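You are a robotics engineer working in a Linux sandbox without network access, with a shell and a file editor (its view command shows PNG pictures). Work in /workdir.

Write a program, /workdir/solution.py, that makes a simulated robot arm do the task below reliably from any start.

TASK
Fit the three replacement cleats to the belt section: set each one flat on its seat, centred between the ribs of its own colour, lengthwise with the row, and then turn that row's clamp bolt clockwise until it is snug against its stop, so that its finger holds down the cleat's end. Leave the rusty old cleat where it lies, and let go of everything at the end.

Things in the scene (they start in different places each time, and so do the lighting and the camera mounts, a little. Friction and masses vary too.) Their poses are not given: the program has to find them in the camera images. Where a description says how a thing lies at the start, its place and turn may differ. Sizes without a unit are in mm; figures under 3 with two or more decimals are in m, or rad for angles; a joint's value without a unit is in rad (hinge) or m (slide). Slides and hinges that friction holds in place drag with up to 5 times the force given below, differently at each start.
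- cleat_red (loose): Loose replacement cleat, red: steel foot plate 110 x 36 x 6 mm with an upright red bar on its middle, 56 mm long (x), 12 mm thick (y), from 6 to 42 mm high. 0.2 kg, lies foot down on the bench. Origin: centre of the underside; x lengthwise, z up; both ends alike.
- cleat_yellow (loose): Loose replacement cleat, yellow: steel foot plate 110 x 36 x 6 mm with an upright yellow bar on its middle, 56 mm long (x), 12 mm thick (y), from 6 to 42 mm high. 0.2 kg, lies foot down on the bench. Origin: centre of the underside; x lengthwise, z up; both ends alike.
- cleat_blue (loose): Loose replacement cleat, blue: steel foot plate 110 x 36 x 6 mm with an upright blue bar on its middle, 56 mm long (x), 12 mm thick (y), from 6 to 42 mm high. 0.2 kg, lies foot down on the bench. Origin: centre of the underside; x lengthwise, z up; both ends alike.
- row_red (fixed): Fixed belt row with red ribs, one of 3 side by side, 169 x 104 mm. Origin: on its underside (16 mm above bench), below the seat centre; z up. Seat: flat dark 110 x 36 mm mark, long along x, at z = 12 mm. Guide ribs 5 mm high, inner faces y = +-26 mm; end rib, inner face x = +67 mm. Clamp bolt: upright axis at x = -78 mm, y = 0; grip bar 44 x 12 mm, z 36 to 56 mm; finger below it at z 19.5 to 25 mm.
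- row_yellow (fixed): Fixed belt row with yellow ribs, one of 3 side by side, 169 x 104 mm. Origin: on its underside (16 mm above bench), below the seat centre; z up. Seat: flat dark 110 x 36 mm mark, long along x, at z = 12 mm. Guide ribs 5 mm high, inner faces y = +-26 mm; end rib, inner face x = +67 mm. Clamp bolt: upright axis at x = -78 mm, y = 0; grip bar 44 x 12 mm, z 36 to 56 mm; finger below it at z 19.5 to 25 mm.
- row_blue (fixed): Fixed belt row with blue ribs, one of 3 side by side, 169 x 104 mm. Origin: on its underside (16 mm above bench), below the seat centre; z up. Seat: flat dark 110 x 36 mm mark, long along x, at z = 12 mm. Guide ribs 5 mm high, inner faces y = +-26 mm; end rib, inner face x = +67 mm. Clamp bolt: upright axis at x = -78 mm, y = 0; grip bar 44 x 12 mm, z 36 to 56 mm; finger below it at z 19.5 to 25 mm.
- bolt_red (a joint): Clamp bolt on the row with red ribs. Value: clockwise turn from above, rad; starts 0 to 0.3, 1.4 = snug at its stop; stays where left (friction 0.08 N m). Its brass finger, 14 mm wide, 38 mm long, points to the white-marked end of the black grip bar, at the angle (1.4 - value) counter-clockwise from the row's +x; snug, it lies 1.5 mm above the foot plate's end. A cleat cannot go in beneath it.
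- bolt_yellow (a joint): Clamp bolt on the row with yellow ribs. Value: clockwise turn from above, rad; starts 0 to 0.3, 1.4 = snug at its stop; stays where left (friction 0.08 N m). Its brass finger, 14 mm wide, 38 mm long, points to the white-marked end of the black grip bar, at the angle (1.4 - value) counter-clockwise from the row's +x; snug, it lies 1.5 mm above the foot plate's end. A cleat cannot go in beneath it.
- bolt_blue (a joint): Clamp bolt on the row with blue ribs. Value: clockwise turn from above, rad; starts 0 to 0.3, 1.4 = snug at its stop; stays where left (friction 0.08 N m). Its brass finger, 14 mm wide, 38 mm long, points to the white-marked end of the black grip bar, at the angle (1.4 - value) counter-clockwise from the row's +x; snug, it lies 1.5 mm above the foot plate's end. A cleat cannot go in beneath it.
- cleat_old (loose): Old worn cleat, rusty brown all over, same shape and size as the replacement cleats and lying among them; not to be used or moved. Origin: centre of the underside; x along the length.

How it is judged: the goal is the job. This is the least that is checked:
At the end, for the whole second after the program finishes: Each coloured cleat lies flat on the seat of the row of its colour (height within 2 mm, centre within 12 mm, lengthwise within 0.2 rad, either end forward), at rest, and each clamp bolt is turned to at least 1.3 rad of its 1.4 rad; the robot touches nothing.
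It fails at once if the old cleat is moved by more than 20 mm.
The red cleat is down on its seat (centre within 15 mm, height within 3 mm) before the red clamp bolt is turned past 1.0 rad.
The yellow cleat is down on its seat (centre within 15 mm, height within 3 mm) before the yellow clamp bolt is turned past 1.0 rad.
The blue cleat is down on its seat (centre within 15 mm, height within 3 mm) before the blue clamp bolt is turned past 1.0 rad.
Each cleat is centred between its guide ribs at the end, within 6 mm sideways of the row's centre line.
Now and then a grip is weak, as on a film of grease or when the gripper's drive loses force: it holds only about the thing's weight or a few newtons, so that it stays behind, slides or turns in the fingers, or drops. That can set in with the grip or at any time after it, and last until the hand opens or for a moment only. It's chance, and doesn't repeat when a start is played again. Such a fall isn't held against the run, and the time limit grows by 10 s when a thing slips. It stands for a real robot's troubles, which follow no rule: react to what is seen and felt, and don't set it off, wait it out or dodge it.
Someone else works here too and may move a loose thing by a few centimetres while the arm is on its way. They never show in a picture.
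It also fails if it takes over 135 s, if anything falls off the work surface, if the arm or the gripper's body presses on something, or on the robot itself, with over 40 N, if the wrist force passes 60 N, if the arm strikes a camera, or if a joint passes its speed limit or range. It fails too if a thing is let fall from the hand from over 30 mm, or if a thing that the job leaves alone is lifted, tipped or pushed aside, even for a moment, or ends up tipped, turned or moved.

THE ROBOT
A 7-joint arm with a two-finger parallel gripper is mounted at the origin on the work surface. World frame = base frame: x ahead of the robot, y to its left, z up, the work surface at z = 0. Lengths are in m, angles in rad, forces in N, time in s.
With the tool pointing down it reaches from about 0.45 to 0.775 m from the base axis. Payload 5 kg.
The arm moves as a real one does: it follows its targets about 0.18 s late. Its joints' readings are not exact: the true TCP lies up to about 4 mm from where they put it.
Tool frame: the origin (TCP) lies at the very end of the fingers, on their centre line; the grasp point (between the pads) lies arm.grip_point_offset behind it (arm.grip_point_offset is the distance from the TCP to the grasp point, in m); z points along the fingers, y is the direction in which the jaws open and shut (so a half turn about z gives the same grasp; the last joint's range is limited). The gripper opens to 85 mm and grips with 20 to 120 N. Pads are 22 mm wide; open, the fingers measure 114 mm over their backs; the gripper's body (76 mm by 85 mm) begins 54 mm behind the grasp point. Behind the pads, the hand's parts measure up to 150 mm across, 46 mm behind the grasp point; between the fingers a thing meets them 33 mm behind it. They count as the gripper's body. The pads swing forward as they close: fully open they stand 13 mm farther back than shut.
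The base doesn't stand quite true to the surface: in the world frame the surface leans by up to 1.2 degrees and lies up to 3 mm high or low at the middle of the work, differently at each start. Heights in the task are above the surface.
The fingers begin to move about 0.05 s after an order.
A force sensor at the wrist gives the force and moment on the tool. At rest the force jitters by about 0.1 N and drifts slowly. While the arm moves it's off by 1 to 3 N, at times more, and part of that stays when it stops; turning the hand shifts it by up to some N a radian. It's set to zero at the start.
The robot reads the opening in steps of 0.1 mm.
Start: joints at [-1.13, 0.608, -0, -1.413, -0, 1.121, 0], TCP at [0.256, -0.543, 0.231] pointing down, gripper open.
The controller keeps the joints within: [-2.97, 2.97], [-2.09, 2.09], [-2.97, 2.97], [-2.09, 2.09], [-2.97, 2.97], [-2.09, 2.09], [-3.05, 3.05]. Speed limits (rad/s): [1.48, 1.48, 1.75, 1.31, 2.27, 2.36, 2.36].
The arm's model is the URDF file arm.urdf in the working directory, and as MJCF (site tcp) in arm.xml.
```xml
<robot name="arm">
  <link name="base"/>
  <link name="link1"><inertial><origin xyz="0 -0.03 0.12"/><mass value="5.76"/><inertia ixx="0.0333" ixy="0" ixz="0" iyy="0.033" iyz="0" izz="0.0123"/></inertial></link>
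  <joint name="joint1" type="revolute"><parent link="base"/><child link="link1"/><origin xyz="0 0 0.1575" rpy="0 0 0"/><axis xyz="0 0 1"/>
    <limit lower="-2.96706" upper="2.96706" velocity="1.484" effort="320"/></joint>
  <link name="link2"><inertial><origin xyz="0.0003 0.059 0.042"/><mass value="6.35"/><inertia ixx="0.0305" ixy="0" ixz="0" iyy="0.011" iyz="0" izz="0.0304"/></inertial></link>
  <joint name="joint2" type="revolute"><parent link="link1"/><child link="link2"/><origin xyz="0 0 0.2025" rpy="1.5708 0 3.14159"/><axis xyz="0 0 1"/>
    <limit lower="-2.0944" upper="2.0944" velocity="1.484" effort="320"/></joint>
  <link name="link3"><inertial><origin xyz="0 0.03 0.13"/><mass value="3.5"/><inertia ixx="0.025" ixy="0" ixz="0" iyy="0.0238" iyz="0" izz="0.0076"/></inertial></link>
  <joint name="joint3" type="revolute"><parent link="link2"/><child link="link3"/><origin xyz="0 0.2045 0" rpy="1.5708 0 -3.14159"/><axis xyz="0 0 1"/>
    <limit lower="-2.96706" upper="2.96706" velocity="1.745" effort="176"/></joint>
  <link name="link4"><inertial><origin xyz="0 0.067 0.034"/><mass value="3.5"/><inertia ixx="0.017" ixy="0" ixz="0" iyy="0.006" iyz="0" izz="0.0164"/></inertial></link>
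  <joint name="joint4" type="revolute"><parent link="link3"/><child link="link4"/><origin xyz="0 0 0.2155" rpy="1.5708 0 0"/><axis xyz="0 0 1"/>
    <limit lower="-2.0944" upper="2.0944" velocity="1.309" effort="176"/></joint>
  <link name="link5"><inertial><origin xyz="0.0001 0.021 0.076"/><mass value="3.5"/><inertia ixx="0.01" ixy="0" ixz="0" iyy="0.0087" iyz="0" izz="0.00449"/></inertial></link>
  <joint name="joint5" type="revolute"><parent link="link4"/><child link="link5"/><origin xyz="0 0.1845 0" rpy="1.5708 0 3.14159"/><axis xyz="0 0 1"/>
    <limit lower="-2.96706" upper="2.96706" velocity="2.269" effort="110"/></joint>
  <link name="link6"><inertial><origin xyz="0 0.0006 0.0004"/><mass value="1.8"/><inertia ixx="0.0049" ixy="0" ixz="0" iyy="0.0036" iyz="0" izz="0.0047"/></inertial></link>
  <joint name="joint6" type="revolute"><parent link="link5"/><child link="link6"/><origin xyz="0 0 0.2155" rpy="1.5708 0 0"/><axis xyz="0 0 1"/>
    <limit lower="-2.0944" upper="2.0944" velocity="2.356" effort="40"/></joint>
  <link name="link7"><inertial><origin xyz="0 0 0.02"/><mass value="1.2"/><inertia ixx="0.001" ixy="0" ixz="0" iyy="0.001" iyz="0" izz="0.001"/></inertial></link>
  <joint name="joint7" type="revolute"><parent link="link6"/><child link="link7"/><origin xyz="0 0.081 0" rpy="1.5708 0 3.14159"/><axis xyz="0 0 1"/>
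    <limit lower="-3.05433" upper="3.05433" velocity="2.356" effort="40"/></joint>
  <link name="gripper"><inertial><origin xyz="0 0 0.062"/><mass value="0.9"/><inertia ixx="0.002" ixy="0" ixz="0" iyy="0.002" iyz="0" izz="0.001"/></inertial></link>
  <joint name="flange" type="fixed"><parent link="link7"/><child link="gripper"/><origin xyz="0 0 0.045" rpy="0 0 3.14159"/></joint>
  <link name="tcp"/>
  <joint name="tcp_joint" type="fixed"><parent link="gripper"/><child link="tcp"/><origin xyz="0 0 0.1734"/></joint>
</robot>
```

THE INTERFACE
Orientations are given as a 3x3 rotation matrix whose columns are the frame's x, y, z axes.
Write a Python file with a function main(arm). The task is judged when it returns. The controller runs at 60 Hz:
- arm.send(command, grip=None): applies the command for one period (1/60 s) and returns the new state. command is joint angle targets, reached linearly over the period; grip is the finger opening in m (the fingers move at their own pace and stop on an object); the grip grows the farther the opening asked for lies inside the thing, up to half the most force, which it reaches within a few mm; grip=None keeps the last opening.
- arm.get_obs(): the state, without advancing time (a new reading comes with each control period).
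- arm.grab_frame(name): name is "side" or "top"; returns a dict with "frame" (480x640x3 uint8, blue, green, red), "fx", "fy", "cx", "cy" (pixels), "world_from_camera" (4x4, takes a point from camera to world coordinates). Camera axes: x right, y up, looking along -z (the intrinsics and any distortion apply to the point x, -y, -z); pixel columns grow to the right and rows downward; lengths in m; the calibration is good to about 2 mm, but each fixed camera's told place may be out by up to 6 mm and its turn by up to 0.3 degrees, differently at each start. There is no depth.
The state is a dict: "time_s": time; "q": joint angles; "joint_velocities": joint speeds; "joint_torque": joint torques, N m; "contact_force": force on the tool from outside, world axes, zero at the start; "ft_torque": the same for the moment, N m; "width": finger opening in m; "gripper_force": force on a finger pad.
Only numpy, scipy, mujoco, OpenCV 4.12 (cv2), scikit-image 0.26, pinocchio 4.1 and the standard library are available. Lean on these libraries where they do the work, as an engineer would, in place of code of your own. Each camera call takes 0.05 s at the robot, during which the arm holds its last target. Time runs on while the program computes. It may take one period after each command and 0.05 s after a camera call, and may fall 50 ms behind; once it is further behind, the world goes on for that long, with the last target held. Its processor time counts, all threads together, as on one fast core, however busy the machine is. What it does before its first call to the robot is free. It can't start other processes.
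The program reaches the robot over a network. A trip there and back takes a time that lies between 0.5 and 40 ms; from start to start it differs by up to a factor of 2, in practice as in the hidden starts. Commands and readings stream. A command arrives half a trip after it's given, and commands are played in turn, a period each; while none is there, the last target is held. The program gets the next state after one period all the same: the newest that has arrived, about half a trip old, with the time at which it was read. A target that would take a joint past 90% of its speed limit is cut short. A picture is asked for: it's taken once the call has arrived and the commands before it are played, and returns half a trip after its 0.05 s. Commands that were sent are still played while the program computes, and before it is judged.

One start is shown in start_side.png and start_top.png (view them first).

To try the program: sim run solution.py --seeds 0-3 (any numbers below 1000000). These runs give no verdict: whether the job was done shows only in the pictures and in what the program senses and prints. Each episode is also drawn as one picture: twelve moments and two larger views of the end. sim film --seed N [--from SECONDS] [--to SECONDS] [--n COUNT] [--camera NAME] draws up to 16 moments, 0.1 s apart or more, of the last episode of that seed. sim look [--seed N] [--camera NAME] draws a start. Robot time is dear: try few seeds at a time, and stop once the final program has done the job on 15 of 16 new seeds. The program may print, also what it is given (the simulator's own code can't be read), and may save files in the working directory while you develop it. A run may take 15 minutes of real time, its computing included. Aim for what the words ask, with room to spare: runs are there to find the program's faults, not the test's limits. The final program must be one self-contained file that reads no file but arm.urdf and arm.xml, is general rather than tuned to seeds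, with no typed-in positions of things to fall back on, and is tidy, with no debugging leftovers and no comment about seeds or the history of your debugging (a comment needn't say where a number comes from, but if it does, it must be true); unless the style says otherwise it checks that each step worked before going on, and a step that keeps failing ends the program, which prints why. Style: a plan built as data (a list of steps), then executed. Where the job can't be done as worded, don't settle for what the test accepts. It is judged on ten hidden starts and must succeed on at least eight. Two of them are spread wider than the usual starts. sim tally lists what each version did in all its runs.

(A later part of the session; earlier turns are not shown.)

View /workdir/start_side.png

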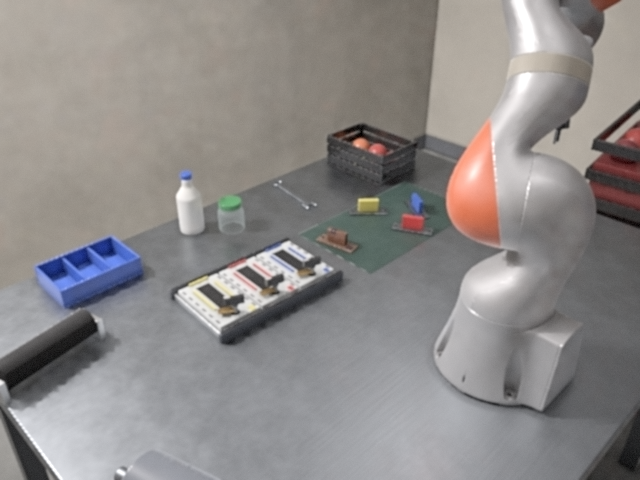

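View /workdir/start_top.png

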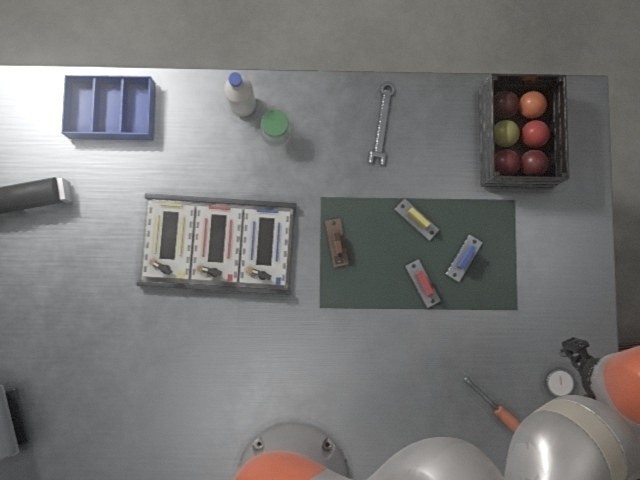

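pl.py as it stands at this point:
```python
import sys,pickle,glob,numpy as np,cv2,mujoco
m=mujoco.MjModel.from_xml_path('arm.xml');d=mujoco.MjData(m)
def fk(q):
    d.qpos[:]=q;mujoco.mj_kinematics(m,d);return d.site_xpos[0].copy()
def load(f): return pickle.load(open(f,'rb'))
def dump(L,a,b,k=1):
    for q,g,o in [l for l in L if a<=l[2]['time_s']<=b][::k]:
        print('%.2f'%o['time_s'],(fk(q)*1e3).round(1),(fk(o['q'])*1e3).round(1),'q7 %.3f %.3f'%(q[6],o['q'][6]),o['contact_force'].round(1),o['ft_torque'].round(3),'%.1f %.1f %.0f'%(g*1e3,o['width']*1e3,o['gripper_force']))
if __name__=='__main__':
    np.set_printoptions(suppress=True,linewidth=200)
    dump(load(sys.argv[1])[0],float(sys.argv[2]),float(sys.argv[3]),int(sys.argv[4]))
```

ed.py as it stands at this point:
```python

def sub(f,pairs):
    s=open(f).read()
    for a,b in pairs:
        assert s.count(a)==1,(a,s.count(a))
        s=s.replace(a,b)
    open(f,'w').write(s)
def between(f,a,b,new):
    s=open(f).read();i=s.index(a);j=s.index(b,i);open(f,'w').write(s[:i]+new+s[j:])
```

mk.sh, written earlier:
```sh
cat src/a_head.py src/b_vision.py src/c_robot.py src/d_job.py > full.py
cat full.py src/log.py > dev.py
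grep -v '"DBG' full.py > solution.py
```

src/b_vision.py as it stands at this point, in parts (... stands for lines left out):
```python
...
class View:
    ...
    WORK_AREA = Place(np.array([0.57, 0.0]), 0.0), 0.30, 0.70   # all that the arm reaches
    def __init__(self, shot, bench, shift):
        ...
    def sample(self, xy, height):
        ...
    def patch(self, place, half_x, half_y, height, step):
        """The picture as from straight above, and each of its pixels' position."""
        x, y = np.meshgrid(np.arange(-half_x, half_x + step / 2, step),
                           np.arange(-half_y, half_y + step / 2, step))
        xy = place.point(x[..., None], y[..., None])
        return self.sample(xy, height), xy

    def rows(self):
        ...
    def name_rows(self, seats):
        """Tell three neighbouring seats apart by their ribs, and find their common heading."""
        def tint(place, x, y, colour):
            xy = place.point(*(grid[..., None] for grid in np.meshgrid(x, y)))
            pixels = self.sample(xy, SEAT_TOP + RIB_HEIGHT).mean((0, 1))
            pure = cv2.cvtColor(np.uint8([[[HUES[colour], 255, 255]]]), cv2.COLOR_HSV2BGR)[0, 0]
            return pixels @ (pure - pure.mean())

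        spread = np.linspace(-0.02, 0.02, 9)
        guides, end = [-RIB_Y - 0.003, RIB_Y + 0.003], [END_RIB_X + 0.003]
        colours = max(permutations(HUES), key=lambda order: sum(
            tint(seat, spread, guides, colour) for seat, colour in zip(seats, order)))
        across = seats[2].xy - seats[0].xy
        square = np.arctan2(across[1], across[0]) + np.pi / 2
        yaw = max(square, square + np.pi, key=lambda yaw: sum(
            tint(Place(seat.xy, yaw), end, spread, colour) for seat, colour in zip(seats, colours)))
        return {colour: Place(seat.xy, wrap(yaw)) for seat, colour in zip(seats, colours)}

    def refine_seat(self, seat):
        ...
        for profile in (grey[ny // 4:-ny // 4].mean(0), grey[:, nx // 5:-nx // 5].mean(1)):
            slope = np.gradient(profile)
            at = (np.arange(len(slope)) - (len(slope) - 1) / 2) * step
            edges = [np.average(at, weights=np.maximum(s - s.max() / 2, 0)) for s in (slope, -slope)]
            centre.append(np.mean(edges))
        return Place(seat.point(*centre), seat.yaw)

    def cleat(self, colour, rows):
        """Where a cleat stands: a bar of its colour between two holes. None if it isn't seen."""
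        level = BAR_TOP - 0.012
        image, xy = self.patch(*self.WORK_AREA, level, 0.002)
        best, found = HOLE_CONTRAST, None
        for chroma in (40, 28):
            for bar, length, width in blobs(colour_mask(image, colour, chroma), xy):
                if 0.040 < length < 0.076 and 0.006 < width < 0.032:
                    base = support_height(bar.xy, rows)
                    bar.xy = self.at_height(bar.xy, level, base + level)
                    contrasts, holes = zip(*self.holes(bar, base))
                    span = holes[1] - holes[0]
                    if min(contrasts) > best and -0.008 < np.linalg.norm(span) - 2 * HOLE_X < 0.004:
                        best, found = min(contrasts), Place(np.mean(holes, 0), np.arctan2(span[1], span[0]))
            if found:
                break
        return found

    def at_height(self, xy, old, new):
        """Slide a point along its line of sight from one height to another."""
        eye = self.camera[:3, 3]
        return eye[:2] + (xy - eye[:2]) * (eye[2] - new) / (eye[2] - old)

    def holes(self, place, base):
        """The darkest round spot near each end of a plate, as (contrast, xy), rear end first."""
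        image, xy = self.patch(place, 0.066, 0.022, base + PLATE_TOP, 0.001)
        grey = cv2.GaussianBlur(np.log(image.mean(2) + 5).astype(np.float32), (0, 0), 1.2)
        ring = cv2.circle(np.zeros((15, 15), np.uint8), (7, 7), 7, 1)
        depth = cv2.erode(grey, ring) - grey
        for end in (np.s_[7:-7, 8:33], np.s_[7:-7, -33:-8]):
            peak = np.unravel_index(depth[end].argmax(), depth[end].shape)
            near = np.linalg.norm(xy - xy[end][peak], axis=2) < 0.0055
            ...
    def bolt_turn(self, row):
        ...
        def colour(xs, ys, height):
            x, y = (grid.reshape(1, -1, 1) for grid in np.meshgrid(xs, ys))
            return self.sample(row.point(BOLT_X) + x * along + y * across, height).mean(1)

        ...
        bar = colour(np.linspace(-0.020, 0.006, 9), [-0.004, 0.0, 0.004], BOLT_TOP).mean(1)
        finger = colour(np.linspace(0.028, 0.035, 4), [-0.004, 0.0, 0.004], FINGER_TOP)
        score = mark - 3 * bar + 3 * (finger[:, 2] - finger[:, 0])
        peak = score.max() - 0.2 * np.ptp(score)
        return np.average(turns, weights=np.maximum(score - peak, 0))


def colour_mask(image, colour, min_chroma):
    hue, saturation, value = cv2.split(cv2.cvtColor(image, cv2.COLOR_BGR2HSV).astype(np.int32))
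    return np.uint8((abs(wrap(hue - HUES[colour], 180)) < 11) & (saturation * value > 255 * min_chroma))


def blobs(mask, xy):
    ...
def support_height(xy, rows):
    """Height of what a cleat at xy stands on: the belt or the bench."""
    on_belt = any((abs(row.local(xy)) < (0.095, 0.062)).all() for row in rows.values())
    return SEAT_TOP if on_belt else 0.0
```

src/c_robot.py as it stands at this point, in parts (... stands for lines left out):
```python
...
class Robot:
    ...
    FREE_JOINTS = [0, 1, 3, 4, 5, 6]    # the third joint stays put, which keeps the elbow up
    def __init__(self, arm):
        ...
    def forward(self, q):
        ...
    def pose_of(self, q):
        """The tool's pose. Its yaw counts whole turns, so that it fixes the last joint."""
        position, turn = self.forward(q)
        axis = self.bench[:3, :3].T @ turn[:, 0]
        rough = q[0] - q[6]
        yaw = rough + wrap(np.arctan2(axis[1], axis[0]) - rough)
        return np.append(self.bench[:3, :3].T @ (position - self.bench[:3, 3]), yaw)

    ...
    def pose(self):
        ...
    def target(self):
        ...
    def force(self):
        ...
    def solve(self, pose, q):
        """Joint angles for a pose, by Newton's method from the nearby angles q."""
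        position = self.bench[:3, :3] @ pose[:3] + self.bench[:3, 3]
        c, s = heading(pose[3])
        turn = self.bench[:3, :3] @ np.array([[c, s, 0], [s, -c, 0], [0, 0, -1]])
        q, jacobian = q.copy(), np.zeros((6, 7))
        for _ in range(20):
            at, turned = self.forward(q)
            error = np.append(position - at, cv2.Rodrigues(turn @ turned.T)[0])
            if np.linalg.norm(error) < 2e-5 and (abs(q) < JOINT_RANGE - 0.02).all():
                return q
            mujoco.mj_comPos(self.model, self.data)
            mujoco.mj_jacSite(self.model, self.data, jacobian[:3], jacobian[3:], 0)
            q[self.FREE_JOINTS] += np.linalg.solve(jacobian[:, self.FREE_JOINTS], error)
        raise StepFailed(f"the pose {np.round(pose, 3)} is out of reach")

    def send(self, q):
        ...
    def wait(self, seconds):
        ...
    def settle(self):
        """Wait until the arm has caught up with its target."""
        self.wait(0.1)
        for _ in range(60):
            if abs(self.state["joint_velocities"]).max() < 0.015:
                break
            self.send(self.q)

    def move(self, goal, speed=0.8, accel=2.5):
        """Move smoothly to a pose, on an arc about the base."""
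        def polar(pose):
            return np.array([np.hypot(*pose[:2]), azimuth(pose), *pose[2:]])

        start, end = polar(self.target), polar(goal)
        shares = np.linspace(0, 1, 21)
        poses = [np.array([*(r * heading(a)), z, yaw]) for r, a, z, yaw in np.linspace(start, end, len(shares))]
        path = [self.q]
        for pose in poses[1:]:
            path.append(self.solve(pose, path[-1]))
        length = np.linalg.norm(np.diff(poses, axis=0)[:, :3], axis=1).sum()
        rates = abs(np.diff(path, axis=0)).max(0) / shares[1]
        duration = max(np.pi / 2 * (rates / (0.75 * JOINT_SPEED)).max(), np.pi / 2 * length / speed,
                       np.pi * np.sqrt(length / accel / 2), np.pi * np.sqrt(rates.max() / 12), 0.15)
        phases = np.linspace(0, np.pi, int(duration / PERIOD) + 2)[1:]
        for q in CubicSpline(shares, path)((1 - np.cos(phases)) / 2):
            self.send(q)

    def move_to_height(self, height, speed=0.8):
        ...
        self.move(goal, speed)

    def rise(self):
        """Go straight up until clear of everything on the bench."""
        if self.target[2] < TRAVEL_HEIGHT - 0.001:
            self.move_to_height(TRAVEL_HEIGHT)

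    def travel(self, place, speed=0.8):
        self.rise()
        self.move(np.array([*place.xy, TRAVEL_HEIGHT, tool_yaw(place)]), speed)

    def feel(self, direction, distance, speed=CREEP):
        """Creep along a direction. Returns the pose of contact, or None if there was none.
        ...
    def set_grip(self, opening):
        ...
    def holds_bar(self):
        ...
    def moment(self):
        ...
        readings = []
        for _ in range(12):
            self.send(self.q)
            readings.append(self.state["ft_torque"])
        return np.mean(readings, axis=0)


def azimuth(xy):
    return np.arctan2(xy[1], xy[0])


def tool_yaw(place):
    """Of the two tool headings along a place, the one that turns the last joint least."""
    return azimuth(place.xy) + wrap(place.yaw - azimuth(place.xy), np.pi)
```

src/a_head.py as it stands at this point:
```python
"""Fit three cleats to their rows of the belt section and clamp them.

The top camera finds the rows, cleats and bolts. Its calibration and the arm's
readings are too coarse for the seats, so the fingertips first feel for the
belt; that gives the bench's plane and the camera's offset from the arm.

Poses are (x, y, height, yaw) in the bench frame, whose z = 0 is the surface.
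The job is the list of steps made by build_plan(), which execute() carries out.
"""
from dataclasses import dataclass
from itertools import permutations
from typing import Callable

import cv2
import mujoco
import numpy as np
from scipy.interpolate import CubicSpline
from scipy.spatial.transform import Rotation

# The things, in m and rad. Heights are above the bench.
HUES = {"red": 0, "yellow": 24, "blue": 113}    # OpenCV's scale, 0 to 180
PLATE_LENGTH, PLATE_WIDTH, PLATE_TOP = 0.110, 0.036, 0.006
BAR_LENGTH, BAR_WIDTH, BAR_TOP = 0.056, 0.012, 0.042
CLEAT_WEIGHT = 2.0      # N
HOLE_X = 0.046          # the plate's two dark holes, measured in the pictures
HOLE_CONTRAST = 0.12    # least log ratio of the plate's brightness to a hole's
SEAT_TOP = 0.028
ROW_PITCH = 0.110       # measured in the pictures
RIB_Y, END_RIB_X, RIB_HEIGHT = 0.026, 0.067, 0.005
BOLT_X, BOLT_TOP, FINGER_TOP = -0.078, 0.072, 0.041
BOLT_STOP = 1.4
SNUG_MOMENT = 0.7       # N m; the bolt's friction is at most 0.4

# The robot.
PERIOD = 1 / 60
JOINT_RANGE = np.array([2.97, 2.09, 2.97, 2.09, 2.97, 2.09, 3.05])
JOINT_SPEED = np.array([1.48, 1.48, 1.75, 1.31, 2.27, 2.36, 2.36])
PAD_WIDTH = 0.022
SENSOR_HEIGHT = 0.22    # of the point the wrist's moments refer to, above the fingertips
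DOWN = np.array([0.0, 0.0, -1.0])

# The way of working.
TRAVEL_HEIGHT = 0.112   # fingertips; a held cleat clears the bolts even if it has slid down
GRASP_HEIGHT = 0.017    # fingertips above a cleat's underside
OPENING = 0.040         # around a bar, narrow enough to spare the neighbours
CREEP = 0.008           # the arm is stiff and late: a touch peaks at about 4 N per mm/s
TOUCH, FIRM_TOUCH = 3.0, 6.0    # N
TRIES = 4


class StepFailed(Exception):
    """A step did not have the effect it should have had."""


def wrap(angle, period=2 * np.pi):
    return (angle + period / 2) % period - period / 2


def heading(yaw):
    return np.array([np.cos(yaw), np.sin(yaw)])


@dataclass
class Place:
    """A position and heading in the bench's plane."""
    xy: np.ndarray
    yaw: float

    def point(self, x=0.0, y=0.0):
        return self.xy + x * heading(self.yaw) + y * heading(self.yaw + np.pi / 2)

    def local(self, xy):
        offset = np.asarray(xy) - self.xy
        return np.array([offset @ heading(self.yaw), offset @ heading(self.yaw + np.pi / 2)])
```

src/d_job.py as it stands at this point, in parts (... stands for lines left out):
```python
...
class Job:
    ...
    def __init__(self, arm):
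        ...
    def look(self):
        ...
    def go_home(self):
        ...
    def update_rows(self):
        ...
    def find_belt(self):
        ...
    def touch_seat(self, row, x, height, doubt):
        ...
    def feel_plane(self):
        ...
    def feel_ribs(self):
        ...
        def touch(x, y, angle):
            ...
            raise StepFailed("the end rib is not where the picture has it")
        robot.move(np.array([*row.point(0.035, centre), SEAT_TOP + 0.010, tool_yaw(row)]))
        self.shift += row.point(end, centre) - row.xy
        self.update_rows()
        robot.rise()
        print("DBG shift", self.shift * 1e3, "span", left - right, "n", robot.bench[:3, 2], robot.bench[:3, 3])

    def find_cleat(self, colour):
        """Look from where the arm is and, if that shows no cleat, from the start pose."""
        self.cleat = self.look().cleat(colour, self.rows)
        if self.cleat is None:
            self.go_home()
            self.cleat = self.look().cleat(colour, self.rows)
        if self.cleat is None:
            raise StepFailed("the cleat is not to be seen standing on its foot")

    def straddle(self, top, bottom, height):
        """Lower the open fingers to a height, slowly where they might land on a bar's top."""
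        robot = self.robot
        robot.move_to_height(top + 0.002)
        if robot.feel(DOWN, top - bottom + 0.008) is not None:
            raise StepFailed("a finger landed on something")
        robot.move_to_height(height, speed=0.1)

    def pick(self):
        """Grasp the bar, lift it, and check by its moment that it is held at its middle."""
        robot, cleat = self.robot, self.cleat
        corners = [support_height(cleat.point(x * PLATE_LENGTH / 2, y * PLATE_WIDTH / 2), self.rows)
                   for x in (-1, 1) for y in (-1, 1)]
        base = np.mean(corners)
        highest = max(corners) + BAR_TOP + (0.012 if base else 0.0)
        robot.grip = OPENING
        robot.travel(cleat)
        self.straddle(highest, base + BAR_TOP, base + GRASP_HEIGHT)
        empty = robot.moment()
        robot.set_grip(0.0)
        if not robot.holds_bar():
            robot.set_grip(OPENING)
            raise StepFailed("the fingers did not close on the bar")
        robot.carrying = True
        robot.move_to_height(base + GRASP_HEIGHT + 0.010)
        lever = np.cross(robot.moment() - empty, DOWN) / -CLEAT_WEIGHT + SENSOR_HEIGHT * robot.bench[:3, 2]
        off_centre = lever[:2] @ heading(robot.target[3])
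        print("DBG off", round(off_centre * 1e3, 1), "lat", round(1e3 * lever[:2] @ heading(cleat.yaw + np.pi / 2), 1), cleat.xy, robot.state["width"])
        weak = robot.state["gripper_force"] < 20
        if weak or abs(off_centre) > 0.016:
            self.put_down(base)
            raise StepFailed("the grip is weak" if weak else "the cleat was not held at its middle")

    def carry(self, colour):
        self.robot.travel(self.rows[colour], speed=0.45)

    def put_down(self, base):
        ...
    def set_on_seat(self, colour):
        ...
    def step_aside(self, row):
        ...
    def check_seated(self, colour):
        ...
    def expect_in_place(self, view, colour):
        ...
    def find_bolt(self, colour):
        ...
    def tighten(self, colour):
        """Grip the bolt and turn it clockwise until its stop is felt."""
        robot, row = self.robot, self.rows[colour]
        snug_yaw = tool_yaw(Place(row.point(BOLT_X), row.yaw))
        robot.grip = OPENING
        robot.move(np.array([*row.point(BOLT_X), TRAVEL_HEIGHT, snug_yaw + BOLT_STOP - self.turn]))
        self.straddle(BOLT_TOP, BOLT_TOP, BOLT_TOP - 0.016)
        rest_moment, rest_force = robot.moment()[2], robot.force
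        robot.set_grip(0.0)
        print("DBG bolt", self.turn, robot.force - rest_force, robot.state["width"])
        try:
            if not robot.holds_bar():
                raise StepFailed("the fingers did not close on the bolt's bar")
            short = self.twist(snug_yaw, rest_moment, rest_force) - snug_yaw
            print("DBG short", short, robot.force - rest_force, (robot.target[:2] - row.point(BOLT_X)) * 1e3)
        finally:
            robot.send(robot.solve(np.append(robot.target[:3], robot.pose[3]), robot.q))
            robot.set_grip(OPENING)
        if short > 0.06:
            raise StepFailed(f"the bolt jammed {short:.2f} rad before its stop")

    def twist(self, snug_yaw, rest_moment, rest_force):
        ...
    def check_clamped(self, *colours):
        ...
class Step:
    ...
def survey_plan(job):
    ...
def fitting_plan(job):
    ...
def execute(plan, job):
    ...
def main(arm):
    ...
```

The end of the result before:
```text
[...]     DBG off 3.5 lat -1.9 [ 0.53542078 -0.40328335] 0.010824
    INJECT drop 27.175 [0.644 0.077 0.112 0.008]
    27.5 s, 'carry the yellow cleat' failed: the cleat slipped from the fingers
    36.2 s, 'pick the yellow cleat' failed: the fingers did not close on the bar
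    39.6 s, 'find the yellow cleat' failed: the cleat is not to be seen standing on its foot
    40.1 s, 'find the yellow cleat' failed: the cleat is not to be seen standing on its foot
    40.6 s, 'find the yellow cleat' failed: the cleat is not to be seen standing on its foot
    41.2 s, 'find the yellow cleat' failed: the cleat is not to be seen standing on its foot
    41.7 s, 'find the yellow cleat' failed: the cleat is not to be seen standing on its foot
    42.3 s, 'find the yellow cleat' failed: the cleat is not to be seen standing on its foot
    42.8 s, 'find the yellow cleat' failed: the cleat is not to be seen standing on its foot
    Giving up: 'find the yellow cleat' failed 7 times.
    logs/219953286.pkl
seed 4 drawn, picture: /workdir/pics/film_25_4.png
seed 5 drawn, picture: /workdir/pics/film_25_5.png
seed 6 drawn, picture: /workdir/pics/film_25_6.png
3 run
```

```bash
cd /workdir; python3 -c "
from pl import *
out=[]
for f in ('logs/220005655.pkl','logs/220011462.pkl','logs/219953286.pkl'):
    L,F=load(f);print([round(x[0],1) for x in F])
    I=[cv2.putText(cv2.resize(x[2]['frame'][140:320,60:360],None,fx=1.6,fy=1.6,interpolation=cv2.INTER_CUBIC),'%.1f'%x[0],(5,20),0,.7,(0,255,255),2) for x in F[2:10]];out+=I+[I[0]*0]*(8-len(I))
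cv2.imwrite('z.png',np.vstack([np.hstack(out[i:i+4]) for i in range(0,len(out),4)]))"; python3 pl.py logs/220005655.pkl 45.8 48 6; python3 pl.py logs/219953286.pkl 33 36.3 10
```

View /workdir/z.png

```text
[0, 20.1, 26.6, 32.8, 39.6, 54.3, 57.1, 75.4, 75.6, 85.6, 85.7, 100.0, 100.2, 109.9, 110.1, 124.2, 124.4, 133.9, 134.2]
[0, 18.7, 25.5, 34.8, 36.8, 44.1, 51.0, 61.8, 62.0, 76.5, 76.7, 86.8, 87.0, 101.9, 102.0, 112.0, 112.1, 126.7, 126.8, 136.3, 136.7]
[0, 19.4, 28.0, 37.0, 39.6, 39.8, 40.1, 40.3, 40.6, 40.8, 41.2, 41.4, 41.7, 41.9, 42.3, 42.5, 42.8]
45.80 [622.7 311.5 112. ] [625.7 264.4 109.3] q7 0.667 0.590 [ 0.8 -4.1 -1.1] [-0.204 -0.034  0.015] 0.0 11.4 33
45.90 [619.9 336.5 111.9] [624.9 285.6 111.1] q7 0.708 0.625 [ 0.4 -0.9 -1.3] [-0.076 -0.05   0.012] 0.0 11.4 33
46.00 [619.1 341.9 110.6] [622.8 311.6 111.6] q7 0.717 0.667 [0.5 1.5 0.2] [ 0.089 -0.03   0.008] 16.0 13.9 0
46.10 [619.  341.9  96.9] [620.7 330.2 111.4] q7 0.717 0.697 [0.3 1.9 1.4] [ 0.137 -0.018 -0.008] 16.0 16.0 0
46.20 [618.9 341.9  91.9] [619.8 337.9 106. ] q7 0.717 0.710 [-0.4  0.8  0.9] [ 0.047 -0.029 -0.001] 16.0 16.0 0
46.30 [618.9 341.9  91.9] [619.1 340.5  97.9] q7 0.717 0.715 [ 0.4  0.1 -1. ] [ 0.025 -0.024  0.005] 16.0 16.0 0
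46.40 [618.9 341.9  91.9] [618.9 341.4  94. ] q7 0.717 0.716 [ 0.4 -0.1 -0.6] [ 0.011 -0.026  0.013] 16.0 16.0 0
46.50 [618.9 341.9  91.2] [618.9 341.7  92.6] q7 0.717 0.717 [ 0.4  0.1 -0.2] [ 0.001 -0.026  0.008] 16.0 16.0 0
46.60 [618.9 341.8  87.2] [618.9 341.8  92. ] q7 0.717 0.717 [0.3 0.1 0.4] [ 0.007 -0.028  0.006] 16.0 16.0 0
46.70 [618.8 341.8  83.2] [619.  341.9  90. ] q7 0.717 0.717 [ 0.2 -0.   0.3] [ 0.006 -0.036  0.003] 16.0 16.0 0
46.80 [618.8 341.8  79.2] [618.9 341.9  86.8] q7 0.717 0.717 [0.9 0.  0.1] [ 0.003 -0.035  0.007] 16.0 16.0 0
46.90 [618.7 341.8  75.2] [618.9 341.8  83.1] q7 0.717 0.717 [ 0.3  0.2 -0. ] [ 0.013 -0.022  0.001] 16.0 16.0 0
47.00 [618.7 341.8  71.9] [618.8 341.8  79.2] q7 0.717 0.717 [ 0.6 -0.2  0.3] [ 0.006 -0.041  0.01 ] 16.0 16.0 0
47.10 [618.7 341.8  71.9] [618.7 341.8  75.3] q7 0.717 0.717 [ 0.3  0.  -0.3] [ 0.003 -0.03   0.008] 16.0 16.0 0
47.20 [618.7 341.8  71.9] [618.7 341.8  73.1] q7 0.717 0.717 [ 0.5 -0.4 -0.2] [ 0.004 -0.034  0.001] 16.0 16.0 0
47.30 [618.7 341.8  71.9] [618.7 341.8  72.3] q7 0.717 0.717 [ 0.5 -0.4 -0.1] [-0.004 -0.028  0.008] 16.0 16.0 0
47.40 [618.7 341.8  71.9] [618.7 341.8  72.1] q7 0.717 0.717 [ 0.6 -0.4  0.2] [-0.009 -0.03   0.003] 16.0 16.0 0
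47.50 [618.7 341.8  71.6] [618.7 341.8  72. ] q7 0.717 0.717 [ 0.4 -0.2 -0.1] [ 0.003 -0.033  0.011] 16.0 16.0 0
47.60 [618.7 341.8  70.8] [618.7 341.8  71.9] q7 0.717 0.717 [ 0.4 -0.2  0. ] [-0.005 -0.023  0.007] 16.0 16.0 0
47.70 [618.7 341.8  70. ] [618.7 341.8  71.4] q7 0.717 0.717 [ 0.4 -0.1 -0.1] [ 0.001 -0.029  0.003] 16.0 16.0 0
47.80 [618.7 341.8  69.2] [618.7 341.8  70.8] q7 0.717 0.717 [ 0.6 -0.1 -0. ] [ 0.004 -0.03   0.005] 16.0 16.0 0
47.90 [618.7 341.8  68.4] [618.7 341.8  70. ] q7 0.717 0.717 [ 0.4 -0.2  0.1] [ 0.005 -0.021  0.006] 16.0 16.0 0
48.00 [618.7 341.8  67.6] [618.7 341.8  69.2] q7 0.717 0.717 [ 0.5 -0.1  0. ] [ 0.    -0.038  0.006] 16.0 16.0 0
33.01 [629.1 237.5  55.6] [629.1 237.5  57.2] q7 -0.007 -0.007 [-0.7 -0.1  0.1] [-0.003  0.002 -0.022] 40.0 40.0 0
33.17 [629.1 237.5  54.2] [629.1 237.5  55.9] q7 -0.007 -0.007 [-0.9 -0.  -0.3] [ 0.001  0.001 -0.029] 40.0 40.0 0
33.34 [629.1 237.5  52.9] [629.1 237.5  54.6] q7 -0.007 -0.007 [-0.9 -0.2  0.2] [-0.017 -0.006 -0.019] 40.0 40.0 0
33.51 [629.  237.5  51.6] [629.1 237.5  53.2] q7 -0.007 -0.007 [-0.7 -0.1  0. ] [-0.005  0.    -0.016] 40.0 40.0 0
33.67 [629.  237.6  50.2] [629.1 237.6  51.9] q7 -0.007 -0.007 [-1.  -0.2  0.1] [-0.013  0.012 -0.026] 40.0 40.0 0
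33.84 [629.  237.6  48.9] [629.  237.5  50.6] q7 -0.007 -0.007 [-0.5 -0.3  0.6] [-0.026  0.008 -0.023] 40.0 40.0 0
34.01 [629.  237.6  47.6] [629.  237.6  49.2] q7 -0.007 -0.007 [-0.5 -0.3  0.4] [-0.012  0.009 -0.016] 40.0 40.0 0
34.17 [629.  237.6  46.2] [629.  237.6  47.9] q7 -0.007 -0.007 [-0.5 -0.4 -0.1] [-0.012 -0.002 -0.015] 40.0 40.0 0
34.34 [628.9 237.6  44.9] [629.  237.6  46.6] q7 -0.007 -0.007 [-0.5 -0.1 -0.1] [-0.008 -0.    -0.021] 40.0 40.0 0
34.51 [628.9 237.6  44.3] [629.  237.6  45.2] q7 -0.007 -0.007 [-0.7 -0.2 -0. ] [-0.004  0.004 -0.022] 40.0 40.0 0
34.67 [628.9 237.6  43. ] [628.9 237.6  44.5] q7 -0.007 -0.007 [-0.7 -0.1  0.3] [-0.013 -0.004 -0.022] 40.0 40.0 0
34.84 [628.7 237.6  28.7] [629.  237.6  42.5] q7 -0.007 -0.007 [-0.4  0.2  0.7] [ 0.     0.009 -0.033] 40.0 40.0 0
35.01 [628.7 237.6  25.3] [628.8 237.6  32.1] q7 -0.007 -0.007 [-0.9 -0.3 -0.1] [-0.029  0.01  -0.017] 40.0 40.0 0
35.17 [628.7 237.6  25.3] [628.6 237.6  26.5] q7 -0.007 -0.007 [-0.5  0.1 -0.1] [ 0.     0.005 -0.027] 40.0 40.0 0
35.34 [628.7 237.6  25.3] [628.7 237.6  25.5] q7 -0.007 -0.007 [-0.7 -0.  -0. ] [-0.005  0.004 -0.019] 40.0 40.0 0
35.51 [628.7 237.6  25.3] [628.7 237.6  25.3] q7 -0.007 -0.007 [-0.6 -0.   0.1] [ 0.01   0.012 -0.025] 0.0 38.6 0
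35.67 [628.7 237.6  25.3] [628.7 237.6  25.3] q7 -0.007 -0.007 [-0.2 -1.1  0.2] [-0.234 -0.079 -0.028] 0.0 14.3 1
35.84 [628.7 237.6  25.3] [629.2 237.5  25.9] q7 -0.007 -0.007 [-0.5 -3.3 14.6] [-0.768 -0.114 -0.074] 40.0 4.6 56
36.01 [628.7 237.6  25.3] [628.7 237.6  25.4] q7 -0.007 -0.007 [-0.8  0.1 -0.2] [-0.001  0.014 -0.022] 40.0 20.3 0
36.17 [628.7 237.6  25.3] [628.7 237.6  25.3] q7 -0.007 -0.007 [-0.9  0.2 -0.1] [-0.001  0.001 -0.026] 40.0 40.0 0
```

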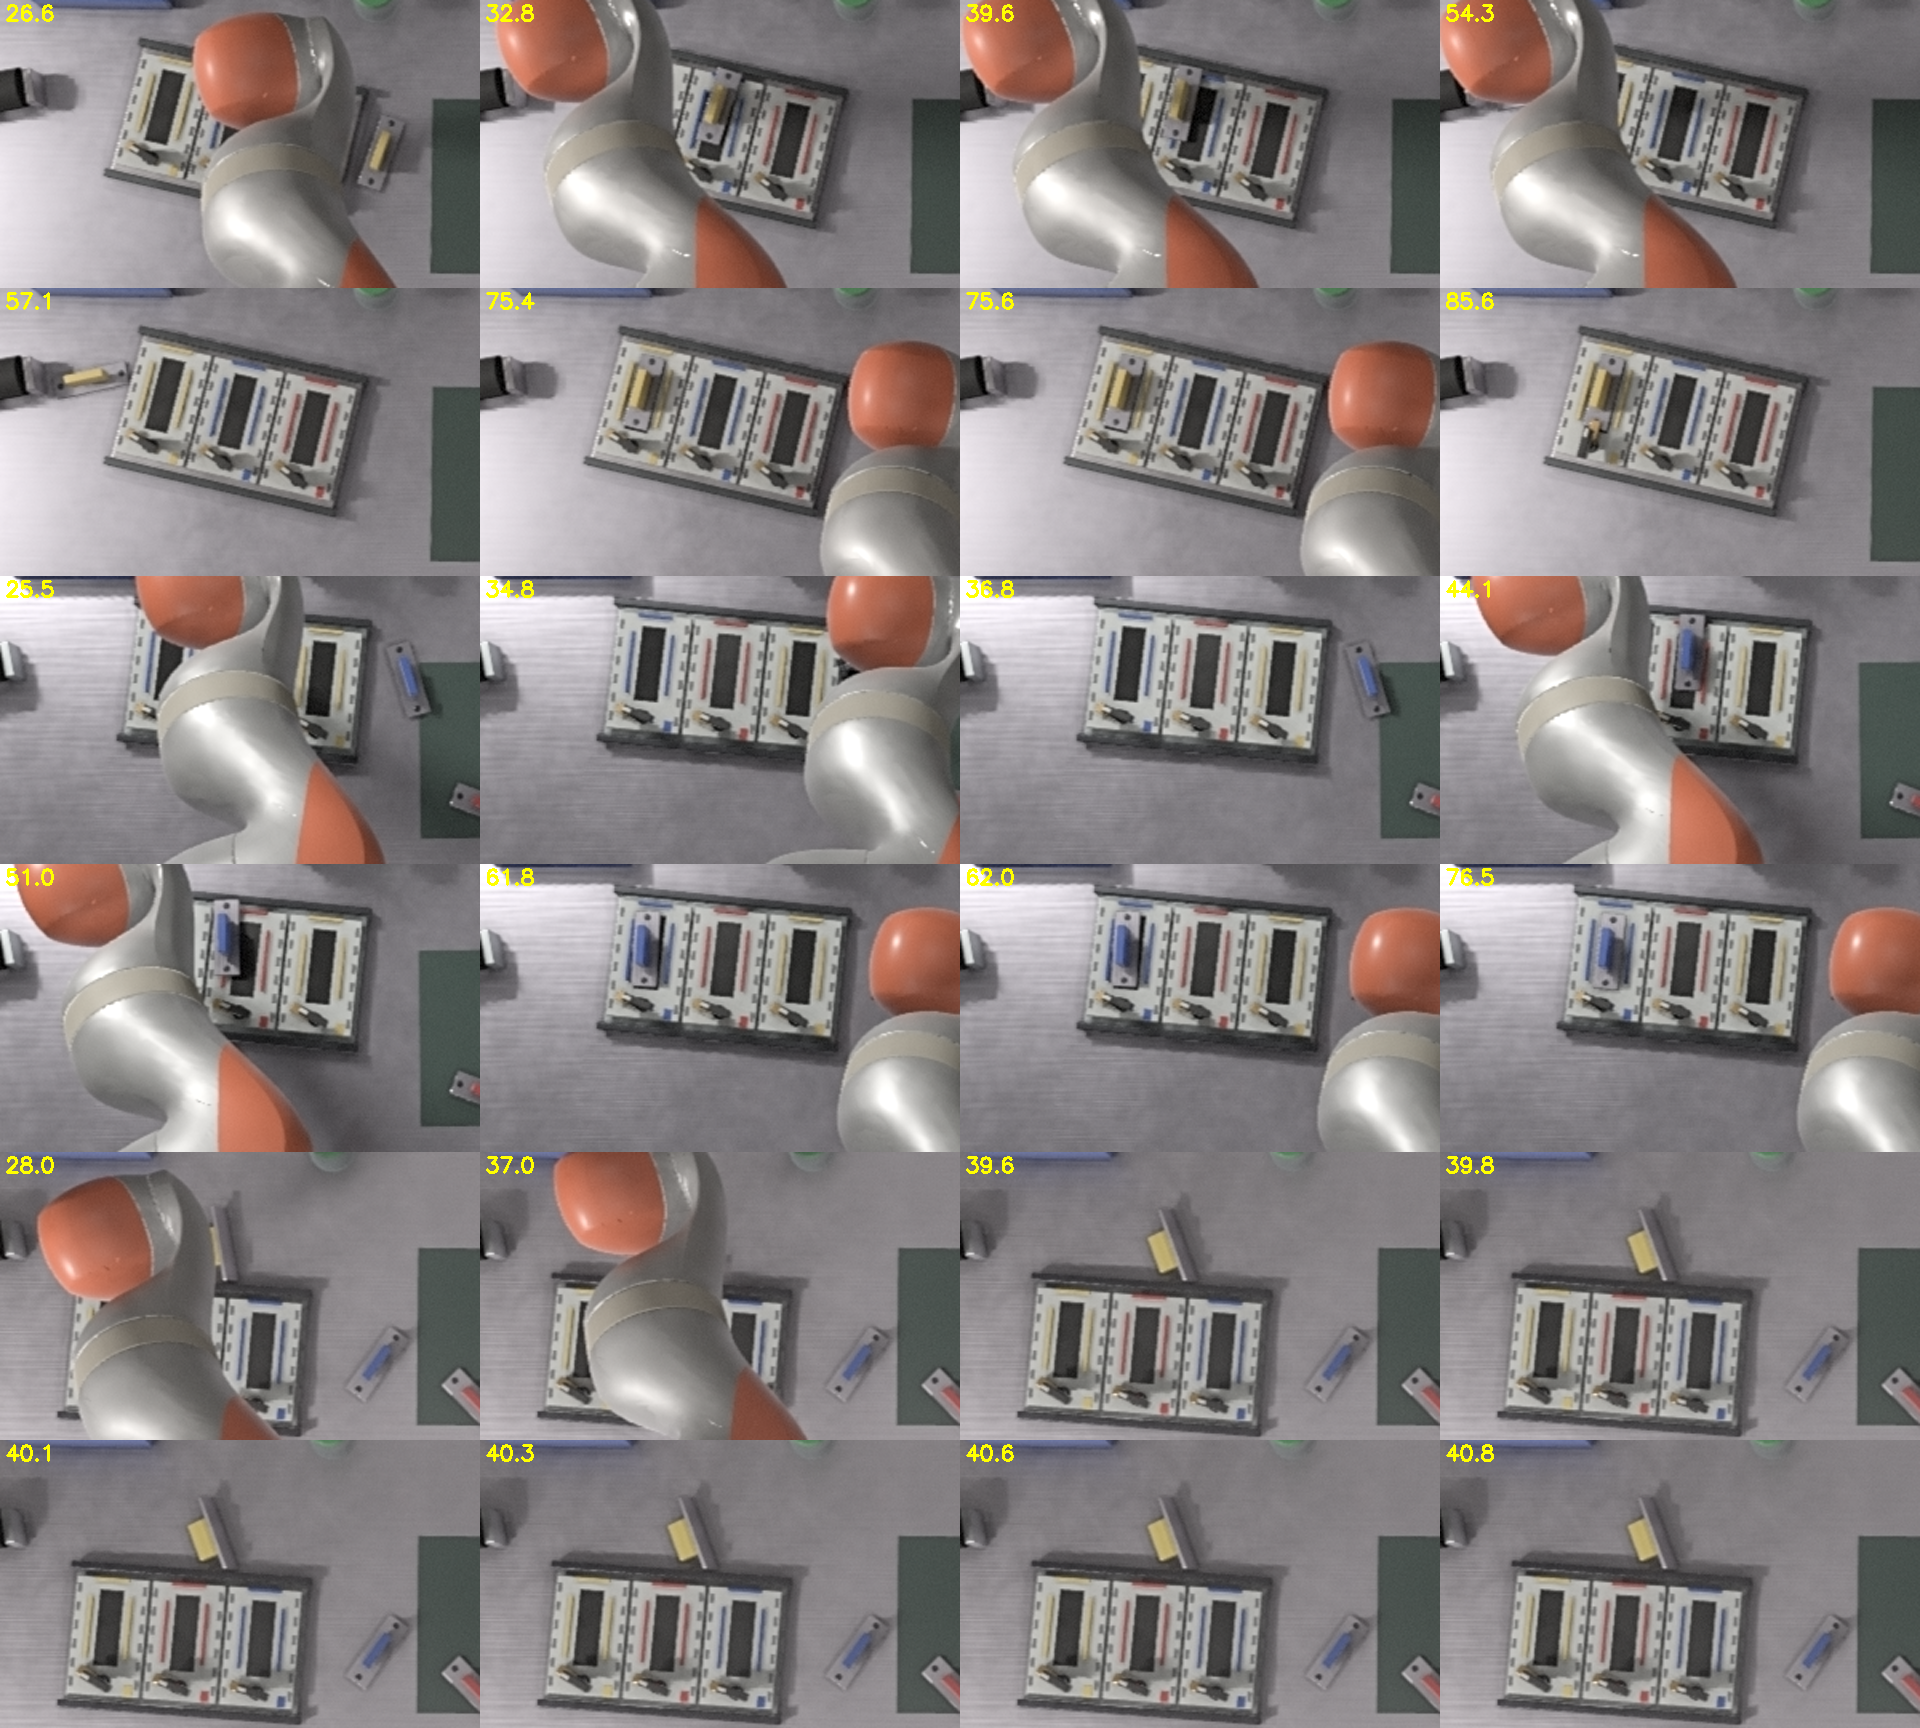

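```bash
cd /workdir; cat > ct.py <<'E'
from full import *
from pl import load
import glob
R=[]
for f in sorted(glob.glob('logs/*')):
    L,F=load(f);F=[x for x in F if x[1]=='top'];rows=View(F[0][2],np.eye(4),np.zeros(2)).rows()
    for t,_,s in F:
      v=View(s,np.eye(4),np.zeros(2));level=BAR_TOP-.012;image,xy=v.patch(*v.WORK_AREA,level,.002)
      for c in HUES:
        p=v.cleat(c,rows)
        if p is None: continue
        b=support_height(p.xy,rows);k=min(h[0] for h in v.holes(p,b))
        top=v.patch(p,.02,.003,b+BAR_TOP,.002)[0].reshape(-1,3).mean(0)
        R.append((round(float(k),2),int(np.ptp(top)),f[5:],round(t,1),c,p.xy.round(3).tolist()))
R.sort();print(len(R));[print(r) for r in R[:16]];print();[print(r) for r in sorted(R,key=lambda r:r[1])[:12]]
E
python3 ct.py
```

```text
378
(0.12, 56, '219707853.pkl', 79.0, 'red', [0.588, 0.162])
(0.15, 28, '219953286.pkl', 28.0, 'yellow', [0.626, 0.232])
(0.19, 38, '220011462.pkl', 136.3, 'red', [0.723, -0.55])
(0.19, 56, '219707853.pkl', 88.7, 'red', [0.588, 0.162])
(0.21, 33, '219709829.pkl', 90.5, 'red', [0.725, -0.558])
(0.21, 57, '219707853.pkl', 65.7, 'red', [0.588, 0.162])
(0.22, 57, '219707853.pkl', 88.3, 'red', [0.588, 0.162])
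(0.23, 35, '220011462.pkl', 136.7, 'red', [0.721, -0.556])
(0.35, 41, '219528003.pkl', 92.5, 'red', [0.725, -0.532])
(0.35, 70, '219920634.pkl', 73.5, 'red', [0.561, 0.306])
(0.37, 71, '219528003.pkl', 59.2, 'red', [0.594, -0.325])
(0.38, 73, '219528003.pkl', 34.0, 'red', [0.594, -0.325])
(0.38, 75, '219528003.pkl', 44.7, 'red', [0.593, -0.325])
(0.39, 58, '219920634.pkl', 25.7, 'red', [0.434, -0.381])
(0.39, 75, '219528003.pkl', 44.5, 'red', [0.593, -0.325])
(0.39, 75, '219528003.pkl', 69.4, 'red', [0.593, -0.325])

(0.15, 28, '219953286.pkl', 28.0, 'yellow', [0.626, 0.232])
(0.21, 33, '219709829.pkl', 90.5, 'red', [0.725, -0.558])
(0.23, 35, '220011462.pkl', 136.7, 'red', [0.721, -0.556])
(0.49, 36, '219528003.pkl', 34.2, 'red', [0.717, -0.545])
(0.65, 36, '219707853.pkl', 56.0, 'blue', [0.599, -0.107])
(0.68, 36, '220005655.pkl', 26.6, 'blue', [0.584, -0.249])
(0.58, 37, '219707853.pkl', 55.8, 'blue', [0.6, -0.107])
(0.19, 38, '220011462.pkl', 136.3, 'red', [0.723, -0.55])
(0.59, 38, '219685821.pkl', 19.7, 'blue', [0.564, -0.215])
(0.6, 38, '219920634.pkl', 19.8, 'blue', [0.564, -0.215])
(0.78, 39, '219274062.pkl', 15.1, 'blue', [0.463, -0.522])
(0.83, 39, '219274062.pkl', 18.2, 'blue', [0.463, -0.522])
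```

```bash
cd /workdir; python3 - <<'E'
from ed import *
between('src/b_vision.py','    def cleat(','    def at_height','''    def cleat(self, colour, rows):
        """Where a cleat stands: a bar of its colour between two holes in grey steel, or None."""
        level = BAR_TOP - 0.012
        image, xy = self.patch(*self.WORK_AREA, level, 0.002)
        best, found = HOLE_CONTRAST, None
        for chroma in (40, 28):
            for bar, length, width in blobs(colour_mask(image, colour, chroma), xy):
                if not (0.040 < length < 0.076 and 0.006 < width < 0.032 and np.hypot(*bar.xy) < 0.83):
                    continue
                base = support_height(bar.xy, rows)
                bar.xy = self.at_height(bar.xy, level, base + level)
                contrasts, holes = zip(*self.holes(bar, base))
                span = holes[1] - holes[0]
                plate = Place(np.mean(holes, 0), azimuth(span))
                if (min(contrasts) > best and -0.008 < np.linalg.norm(span) - 2 * HOLE_X < 0.004
                        and self.corner_chroma(plate, base) < 22):
                    best, found = min(contrasts), plate
            if found:
                break
        return found

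    def corner_chroma(self, plate, base):
        """How colourful a plate is beside its holes."""
        xy = plate.point(*grid([-HOLE_X, HOLE_X], [-0.011, 0.011]))
        return np.ptp(self.sample(xy, base + PLATE_TOP), axis=2).max()

''')
sub('src/b_vision.py',[
("""        x, y = np.meshgrid(np.arange(-half_x, half_x + step / 2, step),
                           np.arange(-half_y, half_y + step / 2, step))
        xy = place.point(x[..., None], y[..., None])
""","""        xy = place.point(*grid(np.arange(-half_x, half_x + step / 2, step),
                               np.arange(-half_y, half_y + step / 2, step)))
"""),
("""            xy = place.point(*(grid[..., None] for grid in np.meshgrid(x, y)))
            pixels = self.sample(xy, SEAT_TOP""","""            pixels = self.sample(place.point(*grid(x, y)), SEAT_TOP"""),
("(grid.reshape(1, -1, 1) for grid in np.meshgrid(xs, ys))","(values.reshape(1, -1, 1) for values in grid(xs, ys))"),
("""        across = seats[2].xy - seats[0].xy
        square = np.arctan2(across[1], across[0]) + np.pi / 2
""","""        square = azimuth(seats[2].xy - seats[0].xy) + np.pi / 2
"""),
("def colour_mask","def grid(xs, ys):\n    return [values[..., None] for values in np.meshgrid(xs, ys)]\n\n\ndef colour_mask"),
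("(abs(row.local(xy)) < (0.095, 0.062))","(abs(row.local(xy) + (0.010, 0.0)) < (0.102, 0.064))"),
('"""Height of what a cleat at xy stands on: the belt or the bench."""','"""Height of what lies under a point: the belt with its frame, or the bench."""'),
])
sub('src/c_robot.py',[("def azimuth(xy):\n    return np.arctan2(xy[1], xy[0])\n\n\n",""),
("np.arctan2(axis[1], axis[0])","azimuth(axis)"),
("""        c, s = heading(pose[3])
        turn = self.bench[:3, :3] @ np.array([[c, s, 0], [s, -c, 0], [0, 0, -1]])
""","""        # At the very edge of the arm's reach the tool leans, just enough to get there.
        radius = np.hypot(*position[:2])
        lean = (np.clip(radius, *WRIST_REACH) - radius) / WRIST_TO_TIP
        leaning = cv2.Rodrigues(lean * np.append(heading(azimuth(position) + np.pi / 2), 0.0))[0]
        c, s = heading(pose[3])
        turn = leaning @ self.bench[:3, :3] @ np.array([[c, s, 0], [s, -c, 0], [0, 0, -1]])
"""),
("""    def move(self, goal, speed=0.8, accel=2.5):
        \"\"\"Move smoothly to a pose, on an arc about the base.\"\"\"""","""    def move(self, goal, speed=0.8, via=None):
        \"\"\"Move smoothly to a pose, on an arc about the base or on a curve bent towards via.\"\"\""""),
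("        path = [self.q]\n","""        if via is not None:
            poses[:, :2] = BPoly(np.array([self.target[:2], via, goal[:2]])[:, None], [0, 1])(shares)
        path = [self.q]
"""),
("poses = [np.array([*(r * heading(a)), z, yaw]) for r, a, z, yaw in np.linspace(start, end, len(shares))]","poses = np.array([[*(r * heading(a)), z, yaw] for r, a, z, yaw in np.linspace(start, end, len(shares))])"),
("""        duration = max(np.pi / 2 * (rates / (0.75 * JOINT_SPEED)).max(), np.pi / 2 * length / speed,
                       np.pi * np.sqrt(length / accel / 2), np.pi * np.sqrt(rates.max() / 12), 0.15)
""","""        at_top_speed = max((rates / (0.75 * JOINT_SPEED)).max(), length / speed)
        at_top_acceleration = max(rates.max() / JOINT_ACCELERATION, length / TOOL_ACCELERATION)
        duration = max(np.pi / 2 * at_top_speed, np.pi * np.sqrt(at_top_acceleration / 2), 0.15)
"""),
("def travel(self, place, speed=0.8):","def travel(self, place, speed=0.8, via=None):"),
("tool_yaw(place)]), speed)","tool_yaw(place)]), speed, via)"),
])
sub('src/a_head.py',[("import CubicSpline","import BPoly, CubicSpline"),("HOLE_CONTRAST = 0.12","HOLE_CONTRAST = 0.20"),
("PAD_WIDTH = 0.022\n","JOINT_ACCELERATION, TOOL_ACCELERATION = 6.0, 2.5\nWRIST_REACH = 0.43, 0.80    # from the base axis\nWRIST_TO_TIP = 0.30\nPAD_WIDTH = 0.022\n"),
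("@dataclass\nclass Place","def azimuth(xy):\n    return np.arctan2(xy[1], xy[0])\n\n\n@dataclass\nclass Place"),
("The job is the list of steps made by build_plan(), which execute() carries out.","The job is two lists of steps, survey_plan() and fitting_plan(), which execute()\ncarries out; a step that fails names the step to go back to."),
])
between('src/d_job.py','    def find_cleat','    def straddle','''    def find_cleat(self, colour):
        """Look from where the arm is; if it hides the cleat, move to one side, then the other."""
        far_row = max(self.rows.values(), key=lambda row: row.xy[1])
        for clear_view in (self.robot.rise, self.go_home, lambda: self.robot.travel(far_row)):
            clear_view()
            self.cleat = self.look().cleat(colour, self.rows)
            if self.cleat:
                return
        raise StepFailed("the cleat is not to be seen standing on its foot")

''')
between('src/d_job.py','        corners = [','        empty = ','''
        def supports(half_x, half_y):
            return [support_height(cleat.point(x, y), self.rows)
                    for x in (-half_x, half_x) for y in (-half_y, half_y)]

        # After a fall the cleat may lie on the belt, lean on it, or stand close beside it.
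        under_plate = supports(PLATE_LENGTH / 2, PLATE_WIDTH / 2)
        under_fingers = supports(PAD_WIDTH / 2, OPENING / 2 + 0.018)
        base = np.mean(under_plate)
        highest = max(under_plate) + BAR_TOP + (0.012 if base else 0.0)
        height = max(base + GRASP_HEIGHT, max(under_fingers) + 0.003)
        robot.grip = OPENING
        robot.travel(cleat)
        self.straddle(highest, height if base else BAR_TOP - 0.006, height)
''')
sub('src/d_job.py',[
("base + GRASP_HEIGHT + 0.010","height + 0.010"),
('''        """Lower the open fingers to a height, slowly where they might land on a bar's top."""''','''        """Lower the open fingers to a height, creeping from top to bottom, where they might land."""'''),
("top - bottom + 0.008","top + 0.002 - bottom"),
("self.straddle(BOLT_TOP, BOLT_TOP, BOLT_TOP - 0.016)","self.straddle(BOLT_TOP, BOLT_TOP - 0.005, BOLT_TOP - 0.016)"),
("        self.robot.travel(self.rows[colour], speed=0.45)\n",'''        """Come in along the line of the seats, where a falling cleat would land flat."""
        row = self.rows[colour]
        self.robot.travel(row, speed=0.42, via=row.point(0.0, 0.6 * row.local(self.cleat.xy)[1]))
'''),
])
E
sh mk.sh; sed -i 's/int(np.ptp(top))/-int(v.corner_chroma(p,b))/' ct.py; python3 ct.py; python3 - <<'E'
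from full import *
class A:
    def get_obs(s): return dict(q=np.array([-1.13, 0.608, -0, -1.413, -0, 1.121, 0]),width=.085)
    def send(s,q,grip=None): return dict(q=q,width=.085)
R=Robot(A())
for r in (.36,.39,.42,.44,.79,.83):
    R.move(np.array([r,0.0,.112,0.3]));R.move_to_height(.017);print(r,R.q.round(2),R.target.round(4))
E
```

```text
366
(0.35, -1, '219528003.pkl', 34.2, 'red', [0.593, -0.325])
(0.37, -1, '219528003.pkl', 59.2, 'red', [0.594, -0.325])
(0.38, -2, '219528003.pkl', 44.7, 'red', [0.593, -0.325])
(0.38, -1, '219528003.pkl', 34.0, 'red', [0.594, -0.325])
(0.39, -4, '219920634.pkl', 25.7, 'red', [0.434, -0.381])
(0.39, -2, '219528003.pkl', 44.5, 'red', [0.593, -0.325])
(0.39, -1, '219528003.pkl', 69.4, 'red', [0.593, -0.325])
(0.4, -1, '219528003.pkl', 18.8, 'red', [0.593, -0.325])
(0.41, -2, '219528003.pkl', 0, 'red', [0.593, -0.325])
(0.41, -2, '219528003.pkl', 69.2, 'red', [0.593, -0.325])
(0.43, -1, '219740050.pkl', 0, 'red', [0.437, -0.154])
(0.44, -2, '219528003.pkl', 0, 'yellow', [0.421, -0.231])
(0.44, -1, '219528003.pkl', 59.0, 'red', [0.594, -0.325])
(0.45, -3, '219685821.pkl', 44.9, 'blue', [0.564, -0.215])
(0.46, -4, '219685821.pkl', 49.4, 'blue', [0.564, -0.215])
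(0.46, -3, '219685821.pkl', 49.1, 'blue', [0.564, -0.215])

(0.53, -6, '219720074.pkl', 50.6, 'blue', [0.467, -0.001])
(0.53, -6, '219953286.pkl', 37.0, 'blue', [0.468, -0.001])
(0.6, -6, '220011462.pkl', 62.0, 'blue', [0.641, 0.31])
(0.63, -6, '220011462.pkl', 61.8, 'blue', [0.641, 0.31])
(0.65, -6, '219953286.pkl', 42.3, 'red', [0.412, -0.147])
(0.65, -6, '219953286.pkl', 42.8, 'red', [0.412, -0.147])
(0.66, -6, '219720074.pkl', 19.4, 'red', [0.412, -0.147])
(0.66, -6, '220005655.pkl', 124.4, 'red', [0.572, 0.121])
(0.66, -6, '220011462.pkl', 76.7, 'blue', [0.637, 0.305])
(0.67, -6, '219720074.pkl', 49.5, 'red', [0.412, -0.147])
(0.67, -6, '219953286.pkl', 39.6, 'red', [0.412, -0.147])
(0.67, -6, '219953286.pkl', 39.8, 'red', [0.412, -0.147])
0.36 [ 0.    0.71  0.   -2.03 -0.    0.63 -0.31] [0.36   0.     0.017  0.3159]
0.39 [-0.    0.7   0.   -2.03 -0.    0.54 -0.3 ] [0.39   0.     0.017  0.3051]
0.42 [-0.    0.7   0.   -2.03 -0.    0.45 -0.3 ] [0.42   0.     0.017  0.3003]
0.44 [-0.    0.71  0.   -2.   -0.    0.43 -0.3 ] [ 0.44  -0.     0.017  0.3  ]
0.79 [ 0.    1.37  0.   -0.53  0.    1.24 -0.3 ] [ 0.79  -0.     0.017  0.3  ]
0.83 [ 0.    1.42  0.   -0.43  0.    1.2  -0.3 ] [ 0.83   -0.      0.017   0.3028]
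```

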